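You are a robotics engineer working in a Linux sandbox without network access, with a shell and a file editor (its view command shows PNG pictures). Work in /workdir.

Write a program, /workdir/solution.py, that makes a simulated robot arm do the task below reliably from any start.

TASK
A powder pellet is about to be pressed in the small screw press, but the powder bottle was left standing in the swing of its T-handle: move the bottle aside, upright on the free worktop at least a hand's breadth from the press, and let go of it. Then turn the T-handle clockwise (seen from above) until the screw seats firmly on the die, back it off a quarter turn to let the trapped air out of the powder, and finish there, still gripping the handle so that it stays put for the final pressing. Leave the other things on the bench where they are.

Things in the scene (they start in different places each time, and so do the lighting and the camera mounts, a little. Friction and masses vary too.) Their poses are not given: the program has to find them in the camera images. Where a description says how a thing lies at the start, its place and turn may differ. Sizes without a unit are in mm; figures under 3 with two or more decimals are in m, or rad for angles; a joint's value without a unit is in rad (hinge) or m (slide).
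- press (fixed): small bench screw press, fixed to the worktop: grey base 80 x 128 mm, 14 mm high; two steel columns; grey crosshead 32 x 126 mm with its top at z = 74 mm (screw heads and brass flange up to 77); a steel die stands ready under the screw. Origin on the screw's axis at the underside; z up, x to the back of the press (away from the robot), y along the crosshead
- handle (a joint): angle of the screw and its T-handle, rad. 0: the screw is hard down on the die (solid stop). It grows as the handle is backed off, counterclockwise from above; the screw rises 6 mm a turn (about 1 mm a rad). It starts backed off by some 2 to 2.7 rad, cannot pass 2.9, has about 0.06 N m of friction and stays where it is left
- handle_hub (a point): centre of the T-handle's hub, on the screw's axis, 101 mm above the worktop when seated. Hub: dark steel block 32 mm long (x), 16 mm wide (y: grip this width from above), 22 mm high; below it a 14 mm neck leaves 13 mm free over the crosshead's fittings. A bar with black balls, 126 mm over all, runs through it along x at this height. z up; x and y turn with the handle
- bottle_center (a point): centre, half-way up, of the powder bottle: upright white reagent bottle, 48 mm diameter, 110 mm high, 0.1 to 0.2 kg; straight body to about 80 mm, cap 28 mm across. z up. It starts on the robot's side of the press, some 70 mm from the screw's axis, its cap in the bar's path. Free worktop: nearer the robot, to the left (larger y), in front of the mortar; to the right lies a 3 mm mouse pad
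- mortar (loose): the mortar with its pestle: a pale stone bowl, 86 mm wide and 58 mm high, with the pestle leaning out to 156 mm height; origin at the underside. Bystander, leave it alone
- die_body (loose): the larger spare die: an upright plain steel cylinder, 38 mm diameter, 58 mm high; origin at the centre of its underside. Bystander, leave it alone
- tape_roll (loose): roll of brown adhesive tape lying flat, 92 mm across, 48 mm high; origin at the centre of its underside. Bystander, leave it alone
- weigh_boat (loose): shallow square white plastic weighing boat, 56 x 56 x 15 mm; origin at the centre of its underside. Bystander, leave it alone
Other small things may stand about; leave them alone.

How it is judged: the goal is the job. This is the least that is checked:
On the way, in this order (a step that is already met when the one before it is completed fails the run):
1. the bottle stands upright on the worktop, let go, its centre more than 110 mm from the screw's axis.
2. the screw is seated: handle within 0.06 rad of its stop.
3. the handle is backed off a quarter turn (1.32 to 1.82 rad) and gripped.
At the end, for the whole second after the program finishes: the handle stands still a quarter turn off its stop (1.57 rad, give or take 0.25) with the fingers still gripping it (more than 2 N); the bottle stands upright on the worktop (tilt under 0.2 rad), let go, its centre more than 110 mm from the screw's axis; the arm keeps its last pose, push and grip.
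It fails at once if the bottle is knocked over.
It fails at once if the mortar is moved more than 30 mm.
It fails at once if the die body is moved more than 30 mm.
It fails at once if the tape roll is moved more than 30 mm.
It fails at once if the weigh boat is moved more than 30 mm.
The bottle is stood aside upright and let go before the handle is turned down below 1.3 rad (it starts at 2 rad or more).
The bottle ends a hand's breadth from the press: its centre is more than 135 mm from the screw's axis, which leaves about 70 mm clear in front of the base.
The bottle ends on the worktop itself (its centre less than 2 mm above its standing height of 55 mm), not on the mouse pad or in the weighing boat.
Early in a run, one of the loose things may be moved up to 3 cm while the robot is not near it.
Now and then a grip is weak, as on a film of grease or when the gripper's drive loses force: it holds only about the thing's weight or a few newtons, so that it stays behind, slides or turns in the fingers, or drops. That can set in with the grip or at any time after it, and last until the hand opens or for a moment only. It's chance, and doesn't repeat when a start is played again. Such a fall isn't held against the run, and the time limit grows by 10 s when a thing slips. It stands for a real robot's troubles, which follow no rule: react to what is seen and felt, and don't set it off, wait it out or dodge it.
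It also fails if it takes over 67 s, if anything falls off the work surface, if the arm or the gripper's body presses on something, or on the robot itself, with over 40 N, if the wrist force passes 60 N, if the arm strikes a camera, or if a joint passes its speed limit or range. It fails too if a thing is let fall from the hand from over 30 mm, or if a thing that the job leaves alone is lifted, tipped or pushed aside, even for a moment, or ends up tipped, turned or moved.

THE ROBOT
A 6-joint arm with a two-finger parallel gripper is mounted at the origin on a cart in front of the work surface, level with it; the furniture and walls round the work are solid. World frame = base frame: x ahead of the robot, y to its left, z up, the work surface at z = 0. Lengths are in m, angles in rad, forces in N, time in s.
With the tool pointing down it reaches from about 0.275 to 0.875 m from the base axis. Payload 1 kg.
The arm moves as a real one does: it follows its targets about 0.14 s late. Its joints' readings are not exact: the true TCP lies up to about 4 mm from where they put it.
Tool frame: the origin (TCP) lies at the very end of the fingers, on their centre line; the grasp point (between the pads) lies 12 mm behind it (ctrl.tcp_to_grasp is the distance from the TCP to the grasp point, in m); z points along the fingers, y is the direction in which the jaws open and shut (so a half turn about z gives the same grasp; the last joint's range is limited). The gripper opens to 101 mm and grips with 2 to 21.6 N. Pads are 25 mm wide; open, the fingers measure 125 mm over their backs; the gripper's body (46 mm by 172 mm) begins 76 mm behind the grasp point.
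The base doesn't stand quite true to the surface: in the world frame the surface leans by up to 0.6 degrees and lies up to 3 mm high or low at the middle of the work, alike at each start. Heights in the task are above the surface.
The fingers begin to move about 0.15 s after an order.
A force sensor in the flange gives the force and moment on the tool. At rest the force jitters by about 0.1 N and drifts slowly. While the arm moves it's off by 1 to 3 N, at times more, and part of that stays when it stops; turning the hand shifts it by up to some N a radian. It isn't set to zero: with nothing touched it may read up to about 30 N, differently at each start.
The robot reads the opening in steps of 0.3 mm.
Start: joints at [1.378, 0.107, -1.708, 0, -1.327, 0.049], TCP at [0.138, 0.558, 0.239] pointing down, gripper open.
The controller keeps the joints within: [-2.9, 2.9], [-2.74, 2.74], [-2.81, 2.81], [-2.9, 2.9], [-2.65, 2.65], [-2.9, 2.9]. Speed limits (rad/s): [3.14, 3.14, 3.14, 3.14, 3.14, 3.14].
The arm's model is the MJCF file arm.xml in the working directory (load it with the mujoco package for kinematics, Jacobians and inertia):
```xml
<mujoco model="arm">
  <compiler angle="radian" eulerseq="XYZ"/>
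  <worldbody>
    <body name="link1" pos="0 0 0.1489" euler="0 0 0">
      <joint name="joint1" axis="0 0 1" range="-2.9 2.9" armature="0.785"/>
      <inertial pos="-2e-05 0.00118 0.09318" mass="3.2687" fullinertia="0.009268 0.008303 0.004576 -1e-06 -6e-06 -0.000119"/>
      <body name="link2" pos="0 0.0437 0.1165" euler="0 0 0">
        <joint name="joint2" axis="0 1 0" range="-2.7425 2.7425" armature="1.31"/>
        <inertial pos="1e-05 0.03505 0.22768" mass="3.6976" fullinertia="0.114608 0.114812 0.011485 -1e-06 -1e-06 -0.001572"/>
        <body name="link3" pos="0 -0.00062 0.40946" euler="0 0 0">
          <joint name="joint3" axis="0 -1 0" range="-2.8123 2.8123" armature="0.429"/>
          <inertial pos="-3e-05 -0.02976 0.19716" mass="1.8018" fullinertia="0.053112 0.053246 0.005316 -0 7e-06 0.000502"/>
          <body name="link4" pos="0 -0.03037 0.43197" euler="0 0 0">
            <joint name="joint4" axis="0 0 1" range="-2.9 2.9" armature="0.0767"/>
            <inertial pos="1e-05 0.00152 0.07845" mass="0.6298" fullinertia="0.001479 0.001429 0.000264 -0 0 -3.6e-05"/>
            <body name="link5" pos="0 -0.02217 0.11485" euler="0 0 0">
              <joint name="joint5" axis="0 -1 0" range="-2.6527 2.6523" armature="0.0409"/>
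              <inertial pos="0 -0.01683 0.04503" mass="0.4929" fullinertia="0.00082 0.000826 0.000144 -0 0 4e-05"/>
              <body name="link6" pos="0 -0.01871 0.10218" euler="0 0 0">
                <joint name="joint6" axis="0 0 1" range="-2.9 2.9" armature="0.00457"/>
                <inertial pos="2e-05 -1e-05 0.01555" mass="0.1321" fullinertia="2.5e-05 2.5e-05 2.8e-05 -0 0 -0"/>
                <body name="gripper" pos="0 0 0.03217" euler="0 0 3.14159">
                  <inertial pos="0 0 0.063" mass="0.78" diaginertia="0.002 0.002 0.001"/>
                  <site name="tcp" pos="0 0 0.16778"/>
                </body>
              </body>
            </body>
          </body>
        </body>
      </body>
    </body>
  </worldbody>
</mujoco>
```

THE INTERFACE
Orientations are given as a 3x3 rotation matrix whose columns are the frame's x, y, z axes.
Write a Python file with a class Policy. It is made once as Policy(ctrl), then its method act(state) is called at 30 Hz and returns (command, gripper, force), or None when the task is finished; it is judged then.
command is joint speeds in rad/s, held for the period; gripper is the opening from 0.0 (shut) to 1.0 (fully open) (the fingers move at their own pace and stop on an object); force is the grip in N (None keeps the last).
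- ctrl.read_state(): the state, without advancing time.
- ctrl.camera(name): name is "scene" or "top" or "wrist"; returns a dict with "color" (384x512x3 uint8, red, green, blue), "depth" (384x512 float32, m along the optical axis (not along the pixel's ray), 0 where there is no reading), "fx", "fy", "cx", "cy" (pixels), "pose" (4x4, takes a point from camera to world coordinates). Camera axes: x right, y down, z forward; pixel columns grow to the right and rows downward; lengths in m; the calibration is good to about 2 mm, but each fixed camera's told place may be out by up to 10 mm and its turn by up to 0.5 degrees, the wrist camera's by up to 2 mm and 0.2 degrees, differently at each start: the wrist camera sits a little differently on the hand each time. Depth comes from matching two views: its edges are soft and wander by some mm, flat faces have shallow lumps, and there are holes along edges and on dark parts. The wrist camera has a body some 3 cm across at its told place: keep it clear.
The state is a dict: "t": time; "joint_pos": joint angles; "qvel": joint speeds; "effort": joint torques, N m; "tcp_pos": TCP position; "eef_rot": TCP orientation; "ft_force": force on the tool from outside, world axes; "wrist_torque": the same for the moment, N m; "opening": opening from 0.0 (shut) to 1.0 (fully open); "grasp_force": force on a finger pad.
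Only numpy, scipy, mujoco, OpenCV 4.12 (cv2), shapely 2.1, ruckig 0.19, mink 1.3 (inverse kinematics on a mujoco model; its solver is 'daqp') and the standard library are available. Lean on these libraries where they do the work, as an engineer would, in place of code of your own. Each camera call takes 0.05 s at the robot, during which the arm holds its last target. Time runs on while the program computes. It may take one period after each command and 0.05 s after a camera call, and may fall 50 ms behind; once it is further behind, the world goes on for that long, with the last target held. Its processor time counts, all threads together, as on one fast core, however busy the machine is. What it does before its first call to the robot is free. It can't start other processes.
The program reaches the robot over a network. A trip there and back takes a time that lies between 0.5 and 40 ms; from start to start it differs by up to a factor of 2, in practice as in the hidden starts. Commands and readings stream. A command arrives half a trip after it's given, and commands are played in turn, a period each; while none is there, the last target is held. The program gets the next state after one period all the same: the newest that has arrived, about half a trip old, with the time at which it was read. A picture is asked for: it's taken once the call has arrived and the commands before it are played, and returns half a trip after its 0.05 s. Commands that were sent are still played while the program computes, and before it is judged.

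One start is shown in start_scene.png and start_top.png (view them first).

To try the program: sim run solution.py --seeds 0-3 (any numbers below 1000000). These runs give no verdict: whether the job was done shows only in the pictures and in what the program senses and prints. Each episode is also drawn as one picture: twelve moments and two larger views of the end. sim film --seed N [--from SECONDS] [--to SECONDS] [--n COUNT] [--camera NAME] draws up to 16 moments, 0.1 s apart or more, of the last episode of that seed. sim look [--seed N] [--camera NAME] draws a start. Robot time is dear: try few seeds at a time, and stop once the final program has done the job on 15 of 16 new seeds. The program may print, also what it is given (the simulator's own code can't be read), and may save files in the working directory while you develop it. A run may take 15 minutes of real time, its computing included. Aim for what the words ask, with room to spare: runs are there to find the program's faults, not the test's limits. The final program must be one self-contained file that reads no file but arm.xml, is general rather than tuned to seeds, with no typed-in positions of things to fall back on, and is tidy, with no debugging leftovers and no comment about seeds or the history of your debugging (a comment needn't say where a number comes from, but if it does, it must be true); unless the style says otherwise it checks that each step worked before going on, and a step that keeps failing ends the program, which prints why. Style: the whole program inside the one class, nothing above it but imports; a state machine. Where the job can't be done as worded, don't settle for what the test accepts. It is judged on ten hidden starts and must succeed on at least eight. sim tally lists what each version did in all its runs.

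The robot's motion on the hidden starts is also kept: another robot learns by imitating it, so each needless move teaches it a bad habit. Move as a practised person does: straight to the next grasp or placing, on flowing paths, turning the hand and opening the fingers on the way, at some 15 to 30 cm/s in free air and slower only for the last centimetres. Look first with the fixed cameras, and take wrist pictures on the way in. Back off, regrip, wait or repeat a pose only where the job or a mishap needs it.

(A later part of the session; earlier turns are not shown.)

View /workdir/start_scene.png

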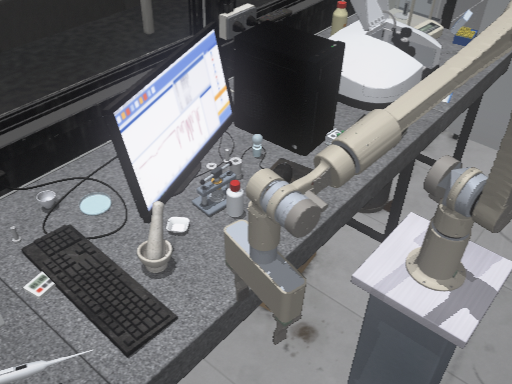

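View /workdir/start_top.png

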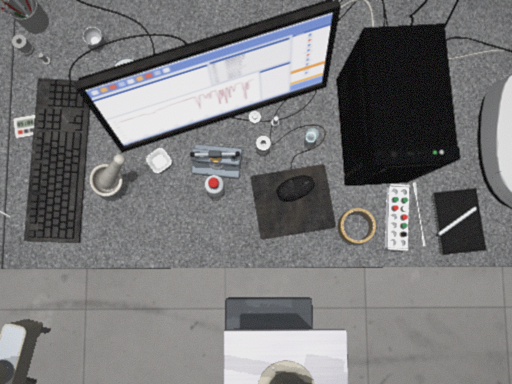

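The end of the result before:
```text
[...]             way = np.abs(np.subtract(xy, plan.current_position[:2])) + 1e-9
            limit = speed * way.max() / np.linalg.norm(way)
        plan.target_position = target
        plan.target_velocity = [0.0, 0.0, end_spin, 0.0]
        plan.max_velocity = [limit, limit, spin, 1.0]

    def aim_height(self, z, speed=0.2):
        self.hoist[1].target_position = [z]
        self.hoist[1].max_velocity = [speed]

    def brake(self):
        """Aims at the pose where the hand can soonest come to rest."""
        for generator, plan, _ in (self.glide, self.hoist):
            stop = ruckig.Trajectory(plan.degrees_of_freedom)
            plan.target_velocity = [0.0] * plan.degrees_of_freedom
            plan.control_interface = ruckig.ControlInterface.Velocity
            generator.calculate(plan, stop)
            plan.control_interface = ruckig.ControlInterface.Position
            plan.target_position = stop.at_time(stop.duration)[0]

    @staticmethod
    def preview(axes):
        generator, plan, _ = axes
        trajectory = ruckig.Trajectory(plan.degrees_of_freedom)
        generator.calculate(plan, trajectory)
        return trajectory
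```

```bash
cd /workdir; cat > dev/clr.py <<'E'
import sys; sys.path[:0]=['dev','.']
from off2 import *
for f in sys.argv[1:]:
    c,p=mk(0);log,pics=pickle.load(open(f'dev/log_{f}.pkl','rb'))
    P=np.vstack([p.cloud(w)[w['color'].min(2)>200] for s,n,w in pics if n in('reach_handle','confirm','regrip_handle')]);P=P[(P[:,2]>.1)&(P[:,0]>.62)]
    for t in (1,.005,.002):
        if t<1: P=P[abs((P-m)@nrm)<t]
        m=P.mean(0);nrm=np.linalg.svd(P-m,full_matrices=False)[2][2];nrm*=-np.sign(nrm[0])
    sg=np.array([[a,b,c] for a in(-1,1) for b in(-1,1) for c in(-1,1)])
    L=[l for l in log if l['n'] in('seat_screw','back_off','grip_handle','reach_handle')]
    body=np.array(p.HAND_BOXES[0][0])+sg*p.HAND_BOXES[0][1]
    print(f,nrm,'body gap',min(((l['gp']+body@l['eef_rot'].T-m)@nrm).min() for l in L),'camera centre',min((l['gp']+l['eef_rot']@p.HAND_BOXES[1][0]-m)@nrm for l in L))
E
python dev/clr.py 5625 5926 5655
cat > dev/inj2.py <<'E'
    first=True
    def grip_bottle(s):
        if s.first:
            s.aim(s.bottle,s.bottle_yaw,0.3); yield from s.settle()
        return (yield from super().grip_bottle())
    def lift_bottle(s):
        if not s.first: return (yield from super().lift_bottle())
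        s.first=False; s.aim_height(s.level(s.bottle,s.hang+.03)); yield from s.settle(); s.hang+=.008
        return s.carry_bottle
E
cat dev/logged.py dev/inj2.py > dev/tilted.py; sim run dev/tilted.py --seeds 13
```

```text
5625 [-0.9308 -0.2942  0.2169] body gap 0.011822411174543574 camera centre 0.05315083050056808
5926 [-0.931  -0.2927  0.2181] body gap 0.00852376528000176 camera centre 0.030855818175224807
5655 [-0.9322 -0.2977  0.2059] body gap 0.028233694733174382 camera centre 0.04928268290529312
seed 13: ran (17.79 s)
  peaks (forces smoothed over 0.04 s; joint_speed as a share of its limit): {'wrist_N': 6.7, 'joint_speed': 0.83}
  printed:
       yaw 0.60->0.60 at [0.46  0.251];   yaw 0.60->0.60 at [0.453 0.248];   hub True [-9.2 -4.3] 1.642;   load True 74.8->65.7 tilt 0.28;   load True 65.7->63.6 tilt 0.27;   hub True [0.6 1.2] 1.667;   bar-hand True 0.002
    Done: bottle 189 mm from the screw, screw seated after 2.61 rad, backed off 1.57 rad
    log_5235 hub [0.524 0.228] lean 0.0 give [ 1.6 -1.6 -1. ] byaw 0.32 spot [0.403 0.362] maxT 0.85 reach_bottle@0.1 grip_bottle@2.7 lift_bottle@4.2 carry_bottle@4.8 set_down@6.0 release_bottle@7.7 reach_handle@8.0 grip_handle@10.1 seat_screw@10.6 back_off@14.4 confirm@16.2 end@16.5
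seed 13 drawn, picture: /workdir/pics/film_28_13.png
1 run
```

```bash
cd /workdir; PYTHONPATH=dev python - <<'E'
from ed import *
R("spin=1.8,","spin=1.6,")
R("Closes on the bottle, and picks its new place while the fingers move.","Closes on the bottle; meanwhile looks at the hub and settles the bottle's new place.")
W()
E
sed -n '400,$p' solution.py; sim run solution.py --seeds 1000-1003; sim run solution.py --seeds 1004-1007
```

```text
        return trajectory

    @staticmethod
    def arrived(axes):
        return np.allclose(axes[1].current_position, axes[1].target_position, rtol=0, atol=1e-5)

    def travel(self, goal, cruise, entry, leave=-np.inf, speed=SPEED, look=None, lead=0.0, sure=True):
        """Moves in one arc to goal() = (x, y, z, yaw, lean).

        The hand sets off sideways once above `leave`, crosses at `cruise`, and sinks so as
        to be over the goal when `entry` above it. look() refines the goal `lead` seconds before
        the hand is over it. Unless `sure` of the goal, the hand keeps above and a little short
        of it until then.
        """
        self.aim_height(cruise)
        while self.hoist[1].current_position[0] < leave:
            yield
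        start = np.array(self.glide[1].current_position[:2])
        seen, over, next_look, hold = look is None, False, 0.0, cruise
        while True:
            x, y, z, yaw, lean = goal()
            self.aim((x, y) if sure else start + 0.975 * ((x, y) - start), yaw, lean, speed)
            time_left = self.preview(self.glide).duration
            if not seen and time_left < lead and self.sensed["t"] >= next_look:
                seen, next_look = look(), self.sensed["t"] + 0.25
                sure = sure or seen
                if not seen and self.arrived(self.glide):
                    self.mishap("the wrist camera does not show the goal")
                continue
            self.aim_height(z)
            if seen and self.arrived(self.glide) and self.arrived(self.hoist):
                return
            over = over or (sure and time_left < 0.18)
            in_time = self.preview(self.hoist).at_time(max(time_left - 0.15, 0.0))[0][0] >= z + entry
            if in_time:
                hold = z + entry
            if not (over or (sure and in_time)):
                self.aim_height(hold)
            yield

    def settle(self):
        """Runs until the motion has ended and the arm has caught up with it."""
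        while not (self.arrived(self.glide) and self.arrived(self.hoist)):
            yield
        yield from self.wait_for(lambda: np.abs(self.sensed["qvel"]).max() < 0.08, 0.5)

    def wait_for(self, condition, timeout):
        deadline = self.sensed["t"] + timeout
        while not condition() and self.sensed["t"] < deadline:
            yield

    def close_on(self, width):
        """Waits for the closing fingers; returns whether they hold a thing this wide."""
        steady = 0
        for _ in self.wait_for(lambda: steady >= 3, 1.2):
            steady = steady + 1 if self.holds(width) else 0
            yield
        return steady >= 3

    def follow_screw(self):
        """Rides up and down with the thread, and goes where the hub draws the hand."""
        drawn = self.grasp_point()[:2] - self.glide[1].current_position[:2]
        self.give[:2] += 2.0 * (np.clip(drawn, -0.008, 0.008) - self.give[:2]) * self.DT
        self.give[2] += self.SCREW_RISE * self.glide[1].current_velocity[2] * self.DT

    def joint_speeds(self):
        """Advances the trajectories by one period and solves for the joints."""
        for generator, plan, step in (self.glide, self.hoist):
            generator.update(plan, step)
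            step.pass_to_input(plan)
        x, y, yaw, lean = self.glide[1].current_position
        rotation = self.tool_rotation(yaw, lean)
        grasp = np.array([x, y, self.hoist[1].current_position[0]]) + self.give
        self.task.set_target(mink.SE3.from_rotation_and_translation(
            mink.SO3.from_matrix(rotation), grasp + self.ctrl.tcp_to_grasp * rotation[:, 2]))
        before = self.arm.q
        for _ in range(2):
            self.arm.integrate_inplace(mink.solve_ik(self.arm, [self.task], self.DT, "daqp", 1e-8), self.DT)
        speeds = (self.arm.q - before) / self.DT
        speeds /= max(1.0, np.abs(speeds).max() / self.JOINT_SPEED)
        self.arm.update(before + speeds * self.DT)
        return speeds

    @staticmethod
    def tool_rotation(yaw, lean):
        """Tool pointing down, leaning about the jaws' axis away from the camera's side."""
        return Rotation.from_euler("ZYX", [yaw, -lean, np.pi]).as_matrix()

    # ---------------------------------------------------------------- touch

    def grasp_point(self):
        return self.sensed["tcp_pos"] - self.ctrl.tcp_to_grasp * self.sensed["eef_rot"][:, 2]

    def hand_yaw(self):
        yaw = self.bearing(self.sensed["eef_rot"][:, 0])
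        return self.nearest_angle(yaw, self.glide[1].current_position[2], 2 * np.pi)

    def jaw_gap(self):
        return self.sensed["opening"] * self.JAW_SPAN

    def holds(self, width):
        return abs(self.jaw_gap() - width) < 0.003 and self.sensed["grasp_force"] > 0.7 * self.force

    def screw_torque(self):
        return self.sensed["wrist_torque"] @ -self.sensed["eef_rot"][:, 2]

    # ---------------------------------------------------------------- sight

    def wrist_picture(self):
        """A wrist picture and its cloud, with the fingers blanked out."""
        picture = self.ctrl.camera("wrist")
        cloud = self.cloud(picture)
        x, y, z = cv2.split(cv2.transform(cloud, np.linalg.inv(picture["pose"] @ self.mount)[:3]))
        side = np.abs(y) - self.jaw_gap() / 2
        fingers = (np.abs(x) < 0.018) & (side > -0.002) & (side < 0.02) & (z < 0.015)
        cloud[cv2.dilate(np.uint8(fingers), np.ones((19, 19), np.uint8)) > 0] = np.nan
        return picture, cloud

    def look_at_bottle(self):
        """Updates the standing bottle's place; returns whether it was seen upright."""
        picture, cloud = self.wrist_picture()
        self.worktop = self.fit_worktop(cloud)
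        cap = self.find_cap(picture, cloud)
        if cap is None or abs(self.height(cap) - self.BOTTLE_HEIGHT) > 0.005:
            return False
        self.bottle, self.wrist_view = cap[:2], cloud
        return True

    def look_between_fingers(self):
        """Fits the bottle's shape there, for its foot, hang and tilt; returns whether it fits."""
        picture, cloud = self.wrist_picture()
        hand = picture["pose"] @ self.mount
        points = cloud[::7, ::7][self.height(cloud[::7, ::7]) > 0.005]
        points = (points - hand[:3, 3]) @ hand[:3, :3]
        points = points[(np.abs(points) < (0.05, 0.018, 0.11)).all(1)]
        if len(points) < 40:
            return False

        def axis(tilt):  # between flat pads the bottle can only turn about the jaws' axis
            return np.array([np.sin(tilt), 0.0, -np.cos(tilt)])

        def misfit(pose):
            spokes = points - pose[:3]
            up = spokes @ axis(pose[3])
            radius = np.interp(up, self.BOTTLE_SHOULDER, (self.BOTTLE_RADIUS, self.CAP_WIDTH / 2))
            return np.maximum(np.sqrt(np.abs((spokes ** 2).sum(1) - up ** 2)) - radius, up - self.BOTTLE_HEIGHT)

        for tilt, hang in ((self.tilt, self.hang), (0.0, 0.09), (0.4, 0.085), (-0.4, 0.085)):
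            fit = optimize.least_squares(misfit, [*(-hang * axis(tilt)), tilt], loss="cauchy", f_scale=0.002,
                                         x_scale=(1, 1, 1, 15), ftol=1e-3, max_nfev=25)
            if np.mean(np.abs(fit.fun) < 0.002) > 0.75:
                foot, self.tilt = fit.x[:3], fit.x[3]
                self.hang = -foot @ axis(self.tilt)
                self.bottle = (hand[:3, :3] @ foot + hand[:3, 3])[:2]
                return True
        return False

    def look_at_gripped_bar(self):
        """Updates the bar's heading from what shows of it with the fingers round the hub."""
        points = self.around(self.wrist_picture()[1][::2, ::2], self.hub, self.BAR_HALF_LENGTH + 0.007)
        points = points[np.linalg.norm(points[:, :2] - self.hub, axis=1) > 0.024]
        bar = self.fit_bar(points, self.hub, self.hand_yaw(), share=0.22)
        if bar is not None:
            self.bar_yaw = bar[1]
        return bar is not None

    def look_at_handle(self):
        """Updates the hub's place and the bar's heading; returns whether they were seen."""
        points = self.around(self.wrist_picture()[1][::2, ::2], self.hub, 0.11)
        bar = self.fit_bar(points, self.hub, self.bar_yaw, share=0.45)
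        if bar is None:
            return False
        block = self.around(points[self.height(points) < self.BAR_HEIGHT + 0.02], self.hub, 0.04)
        face = block[block[:, 2] > np.percentile(block[:, 2], 96) - 0.0025]
        size = np.sqrt(12) * (face[:, :2] @ self.heading_axes(bar[1])).std(0)
        if np.abs(size - (self.HUB_LENGTH, self.HUB_WIDTH)).max() > 0.006:
            return False
        self.hub, self.bar_yaw = face[:, :2].mean(0, dtype=float), bar[1]
        self.hub_z = float(np.median(face[:, 2])) - self.HUB_HALF_HEIGHT
        return True

    @staticmethod
    def cloud(picture):
        """The world point of each pixel, NaN where there is no depth."""
        depth = np.where(picture["depth"] > 0, picture["depth"], np.float32("nan"))
        rows, columns = depth.shape
        right = np.float32((np.arange(columns) - picture["cx"]) / picture["fx"])
        down = np.float32((np.arange(rows) - picture["cy"]) / picture["fy"])
        return cv2.transform(cv2.merge([depth * right, depth * down[:, None], depth]), picture["pose"][:3])

    @staticmethod
    def around(points, centre, radius):
        return points[(points[..., 0] - centre[0]) ** 2 + (points[..., 1] - centre[1]) ** 2 < radius ** 2]

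    @staticmethod
    def heading_axes(yaw):
        return np.array([[np.cos(yaw), -np.sin(yaw)], [np.sin(yaw), np.cos(yaw)]])

    @staticmethod
    def bearing(vector):
        return np.arctan2(vector[..., 1], vector[..., 0])

    @staticmethod
    def nearest_angle(angle, reference, period):
        return angle + period * np.round((reference - angle) / period)

    def level(self, xy, height=0.0):
        """World z at a height above the worktop."""
        return float(self.worktop @ (xy[0], xy[1], 1.0) + height)

    def height(self, points):
        a, b, c = self.worktop.tolist()
        return points[..., 2] - (a * points[..., 0] + b * points[..., 1] + c)

    def fit_worktop(self, cloud):
        points = cloud.reshape(-1, 3)[::13]
        points = points[np.abs(points[:, 2]) < 0.035]
        if len(points) < 200:
            raise self.Failure("the worktop is not in sight")
        basis = np.column_stack([points[:, :2], np.ones(len(points))])
        plane = np.array([0.0, 0.0, np.median(points[:, 2])])
        for tolerance in (0.01, 0.005, 0.003, 0.002):
            flat = np.abs(points[:, 2] - basis @ plane) < tolerance
            plane = np.linalg.lstsq(basis[flat], points[flat, 2], rcond=None)[0]
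        return plane

    @staticmethod
    def red_mask(picture):
        red, green, blue = cv2.split(picture["color"])
        return (red > 30) & (red > np.float32(1.7) * np.maximum(green, blue))

    def find_cap(self, picture, cloud):
        """The centre of the top of the standing bottle's red cap, or None."""
        mask = self.red_mask(picture)
        count, labels, stats, _ = cv2.connectedComponentsWithStats(np.uint8(mask))
        best, best_error = None, 0.008
        for label in range(1, count):
            left, upper, width, tall, area = stats[label]
            cut_off = min(left, upper, mask.shape[1] - left - width, mask.shape[0] - upper - tall) == 0
            if area < 25 or cut_off:
                continue
            box = np.s_[upper:upper + tall, left:left + width]
            points = cloud[box][labels[box] == label]
            points = points[np.abs(self.height(points) - self.BOTTLE_HEIGHT) < 0.025]
            if len(points) < 20:
                continue
            pixel = np.linalg.norm(points[0] - picture["pose"][:3, 3]) / picture["fx"]
            face = points[points[:, 2] > np.percentile(points[:, 2], 75) - max(0.002, 4 * pixel)]
            error = abs(4 * np.sqrt(face[:, :2].var(0).mean()) - self.CAP_WIDTH)
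            top = np.array([*face[:, :2].mean(0), np.median(face[:, 2])], float)
            drop = top[2] - self.around(cloud, top, self.BOTTLE_RADIUS + 0.004)[:, 2]
            on_body = ((drop > 0.02) & (drop < 0.07)).sum() > 0.3 * len(face)
            if error < best_error and on_body and np.linalg.norm(top[:2]) < self.REACH:
                best, best_error = top, error
        return best

    def at_bar_height(self, points):
        points = points[np.abs(self.height(points) - self.BAR_HEIGHT - 0.005) < 0.016]
        return points[np.linalg.norm(points[:, :2] - self.bottle, axis=1) > self.BOTTLE_RADIUS + 0.004, :2]

    def search_bar(self, points):
        """The centre and heading of the bar-sized strip by the bottle with the most points."""
        xy = self.at_bar_height(self.around(points, self.bottle, 0.14))
        centres = self.around(xy, self.bottle, 0.1)[::2]
        best = (0, self.bottle, 0.0)
        for yaw in np.arange(0, np.pi, 0.08) if len(centres) else ():
            along, across = np.abs((xy - centres[:, None]) @ self.heading_axes(yaw)).T
            weight = (across < 0.008) * 2 - (across < 0.025)
            scores = (weight * (along < self.BAR_HALF_LENGTH)).sum(0)
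            if scores.max() > best[0]:
                best = (scores.max(), centres[scores.argmax()], yaw)
        return best[1:]

    def fit_bar(self, points, centre, yaw, share):
        """Refines a guess of the bar's centre and heading; None unless this share of it shows."""
        xy = self.at_bar_height(points)
        for slack, half_width in ((0.0, 0.03), (0.008, 0.016), (0.008, 0.012), (0.008, 0.012)):
            along, across = np.abs((xy - centre) @ self.heading_axes(yaw)).T
            bar = xy[(along < self.BAR_HALF_LENGTH + slack) & (across < half_width)]
            if len(bar) < 40:
                return None
            line = cv2.fitLine(bar, cv2.DIST_L2, 0, 0.01, 0.01).ravel().astype(float)
            ends = np.percentile((bar - line[2:]) @ line[:2], [1, 99])
            centre = line[2:] + ends.mean() * line[:2]
            yaw = self.nearest_angle(self.bearing(line), yaw, np.pi)
        return (centre, yaw) if np.ptp(ends) > share * 2 * self.BAR_HALF_LENGTH else None

    # ---------------------------------------------------------------- planning

    def wound_back(self, hub, yaw):
        """Of the two hand yaws that fit the bar, the one with more clockwise travel left."""
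        return self.nearest_angle(yaw, self.bearing(hub) + self.WRIST_RANGE - np.pi / 2, np.pi)

    def clearances(self, points, yaw, lean):
        """The distance of each of the hand's boxes from points given about the grasp point."""
        centres, halves = np.transpose(self.HAND_BOXES, (1, 0, 2))
        gaps = np.abs((points @ self.tool_rotation(yaw, lean))[:, None] - centres) - halves
        return (np.linalg.norm(np.maximum(gaps, 0), axis=2) + np.minimum(gaps.max(2), 0)).min(0, initial=1.0)

    def choose_bottle_yaw(self, points, preferred):
        """The yaw near the preferred one that keeps the hand clear of the bar and the pestle."""
        points = self.around(points, self.bottle, 0.14)
        on_press = np.linalg.norm(points[:, :2] - self.hub, axis=1) < 0.09
        points = points[self.height(points) > np.where(on_press, 0.095, 0.04)]
        points = points - (*self.bottle, self.level(self.bottle, self.BOTTLE_GRIP_HEIGHT))
        points = points[np.linalg.norm(points[:, :2], axis=1) > self.BOTTLE_RADIUS + 0.016]
        wanted = (0.04, 0.015, 0.01)  # room for the body, the camera and the fingers
        yaws = self.facing + np.linspace(-1, 1, 13) * self.FINGER_SWING
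        return max(yaws, key=lambda yaw: (
            min(1.0, *self.clearances(points, yaw, 0.0) / wanted) - 0.3 * abs(yaw - preferred)))

    def choose_lean(self, points):
        """The least lean that keeps the hand and its camera clear of the monitor while turning."""
        points = self.around(points, self.hub, 0.15)
        points = points[self.height(points) > 0.14] - (*self.hub, self.level(self.hub, self.BAR_HEIGHT))
        yaws = self.bar_yaw - np.arange(0, 2.8, 0.15)
        return max(np.linspace(0, 0.2, 5), key=lambda lean: (
            min(min(0.015, *self.clearances(points, yaw, lean)) for yaw in yaws) - 0.005 * lean))

    def cell_positions(self):
        return self.hub + (np.indices((self.CELLS, self.CELLS)).transpose(1, 2, 0) - self.CELLS // 2) * self.CELL

    def cell_index(self, xy):
        index = np.clip(np.rint((xy - self.hub) / self.CELL).astype(int) + self.CELLS // 2, 0, self.CELLS - 1)
        return index[..., 0], index[..., 1]

    def map_heights(self, points):
        """The greatest height in each cell, the bottle left out."""
        points = points[np.linalg.norm(points[:, :2] - self.bottle, axis=1) > self.BOTTLE_RADIUS + 0.016]
        relief = np.zeros((self.CELLS, self.CELLS), np.float32)
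        np.maximum.at(relief, self.cell_index(points[:, :2]), self.height(points))
        return cv2.medianBlur(relief, 3)

    def map_bare_worktop(self, picture, cloud):
        """The cells seen to be level, and neither white (the boat) nor broadly dark (the pad)."""
        cells = self.cell_positions()
        ground = np.dstack([cells, cells @ self.worktop[:2] + self.worktop[2]])
        x, y, z = cv2.split(np.float32((ground - picture["pose"][:3, 3]) @ picture["pose"][:3, :3]))
        pixels = [y / z * picture["fy"] + picture["cy"], x / z * picture["fx"] + picture["cx"]]
        height = cv2.medianBlur(np.nan_to_num(self.height(cloud), nan=1.0), 5)
        flat = np.abs(ndimage.map_coordinates(height, pixels, order=0, cval=1.0)) < 0.007
        grey = cv2.medianBlur(cv2.cvtColor(picture["color"], cv2.COLOR_RGB2GRAY), 7)
        shade = ndimage.map_coordinates(grey, pixels, order=0)
        shade = shade / np.median(shade[flat])
        pad = cv2.morphologyEx(np.uint8(shade < 0.68), cv2.MORPH_OPEN, self.disc(0.03))
        return flat & (pad == 0) & (shade < 1.35)

    def disc(self, radius):
        size = 2 * round(radius / self.CELL) + 1
        return cv2.getStructuringElement(cv2.MORPH_ELLIPSE, (size, size))

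    def hurdle(self, start, ends, radius):
        """The greatest height within a radius of the straight way to each end."""
        ways = np.linspace(np.broadcast_to(start, ends.shape), ends, 25)
        return cv2.dilate(self.relief, self.disc(radius))[self.cell_index(ways)].max(0).astype(float)

    def choose_spot(self, yaw, slack):
        """A roomy place for the bottle, to the left if possible, at the end of a short, low carry.

        The carry should run within `slack` of the jaws' direction at this yaw.
        """
        room = ndimage.distance_transform_edt(self.bare & (self.relief < 0.01)) * self.CELL
        cells = self.cell_positions()
        distance = np.linalg.norm(cells - self.hub, axis=2)
        fit = (room > self.BOTTLE_RADIUS + 0.022) & (cells[..., 0] < self.hub[0] + 0.02)
        fit &= (distance > self.SPOT_DISTANCE) & (distance < 0.28)
        fit &= ndimage.distance_transform_edt(self.relief < 0.13) * self.CELL > 0.11  # for the gripper's body
        if not fit.any():
            raise self.Failure("there is no free worktop for the bottle")
        spots = cells[fit]
        askew = np.arcsin(np.abs(np.cos(self.bearing(spots - self.bottle) - yaw)))
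        cost = (np.linalg.norm(spots - self.bottle, axis=1) - 0.15 * spots[:, 1]
                + 0.1 * np.maximum(askew - slack, 0)
                + 3 * np.maximum(0.07 - room[fit], 0)
                + 5 * np.maximum(self.hurdle(self.bottle, spots, self.BOTTLE_RADIUS + 0.006), 0.008))
        return spots[cost.argmin()]

    def bottle_is_aside(self):
        return (np.linalg.norm(self.bottle - self.spot) < 0.02
                and np.linalg.norm(self.bottle - self.hub) > self.SPOT_DISTANCE - 0.015)
seed 1000: ran (15.38 s)
  peaks (forces smoothed over 0.04 s; joint_speed as a share of its limit): {'wrist_N': 6.28, 'joint_speed': 0.62}
  printed:
    Done: bottle 181 mm from the screw, screw seated after 2.36 rad, backed off 1.56 rad
seed 1001: ran (14.58 s)
  peaks (forces smoothed over 0.04 s; joint_speed as a share of its limit): {'wrist_N': 6.36, 'joint_speed': 0.66}
  printed:
    Done: bottle 180 mm from the screw, screw seated after 2.10 rad, backed off 1.56 rad
seed 1002: ran (16.22 s)
  peaks (forces smoothed over 0.04 s; joint_speed as a share of its limit): {'wrist_N': 5.95, 'joint_speed': 0.63}
  printed:
    Done: bottle 172 mm from the screw, screw seated after 2.56 rad, backed off 1.56 rad
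seed 1003: ran (16.58 s)
  peaks (forces smoothed over 0.04 s; joint_speed as a share of its limit): {'wrist_N': 5.76, 'joint_speed': 0.61}
  printed:
    Done: bottle 181 mm from the screw, screw seated after 2.66 rad, backed off 1.55 rad
seed 1000 drawn, picture: /workdir/pics/film_32_1000.png
seed 1001 drawn, picture: /workdir/pics/film_32_1001.png
seed 1002 drawn, picture: /workdir/pics/film_32_1002.png
seed 1003 drawn, picture: /workdir/pics/film_32_1003.png
4 run
seed 1004: ran (14.92 s)
  peaks (forces smoothed over 0.04 s; joint_speed as a share of its limit): {'wrist_N': 5.89, 'joint_speed': 0.64}
  printed:
    Done: bottle 182 mm from the screw, screw seated after 2.17 rad, backed off 1.57 rad
seed 1005: ran (15.71 s)
  peaks (forces smoothed over 0.04 s; joint_speed as a share of its limit): {'wrist_N': 7.13, 'joint_speed': 0.45}
  printed:
    Done: bottle 182 mm from the screw, screw seated after 2.47 rad, backed off 1.54 rad
seed 1006: ran (15.37 s)
  peaks (forces smoothed over 0.04 s; joint_speed as a share of its limit): {'wrist_N': 6.95, 'joint_speed': 0.51}
  printed:
    Done: bottle 179 mm from the screw, screw seated after 2.46 rad, backed off 1.59 rad
seed 1007: ran (4.02 s)
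  peaks (forces smoothed over 0.04 s; joint_speed as a share of its limit): {'wrist_N': 3.27, 'joint_speed': 0.2}
  printed:
    Stopped in grip_bottle: there is no free worktop for the bottle
seed 1004 drawn, picture: /workdir/pics/film_36_1004.png
seed 1005 drawn, picture: /workdir/pics/film_36_1005.png
seed 1006 drawn, picture: /workdir/pics/film_36_1006.png
seed 1007 drawn, picture: /workdir/pics/film_36_1007.png
4 run
```

View /workdir/pics/film_36_1007.png

```bash
cd /workdir; sim run dev/cap.py --seeds 1007 >/dev/null; cat > dev/off4.py <<'E'
import sys; sys.path[:0]=['dev','.']
from off2 import *
c,p=mk(10);print(p.hub,p.bottle,p.spot,p.bottle_yaw,p.facing,p.hurdle(p.bottle,p.spot,.03))
im=np.dstack([p.bare*120,p.bare*120,np.clip(p.relief*3000,0,255)]).astype('uint8')
for q in (p.spot,p.bottle): i,j=p.cell_index(q); cv2.circle(im,(int(j),int(i)),6,(0,255,0))
cv2.imwrite('dev/a.png',np.hstack([cv2.resize(im[::-1,::-1],(768,768),interpolation=0),cv2.resize(c.d['top']['color'][...,::-1],None,fx=2,fy=2)]))
E
python dev/off4.py
```

View /workdir/dev/a.png

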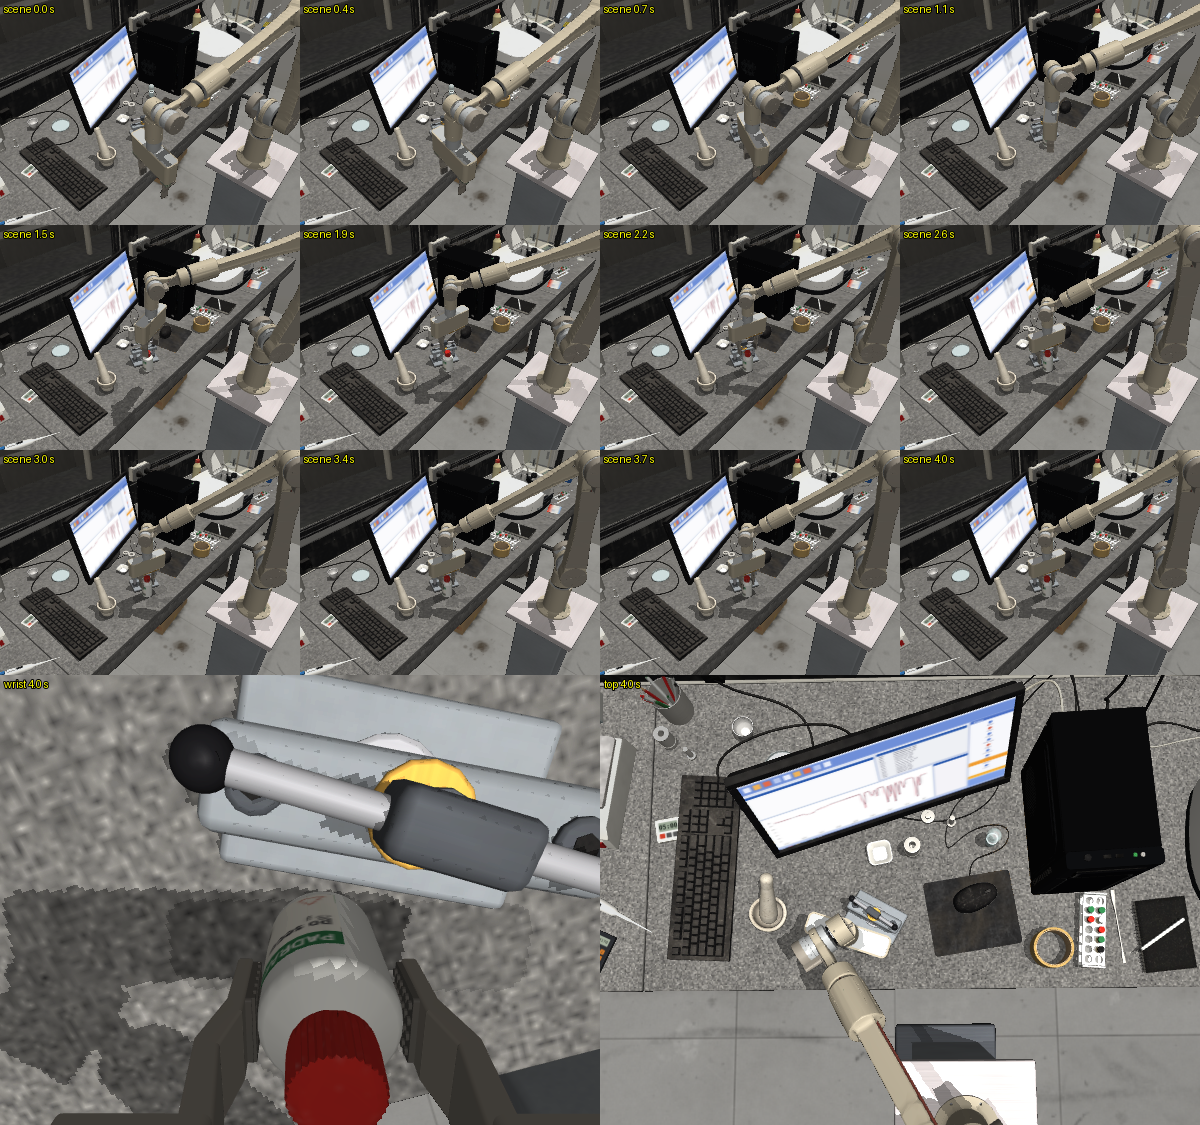

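```text
[0.4713 0.1924] [0.4147 0.2339] [0.3953 0.3564] -0.3319970483523513 -0.6319970483523513 0.005829134490340948
```

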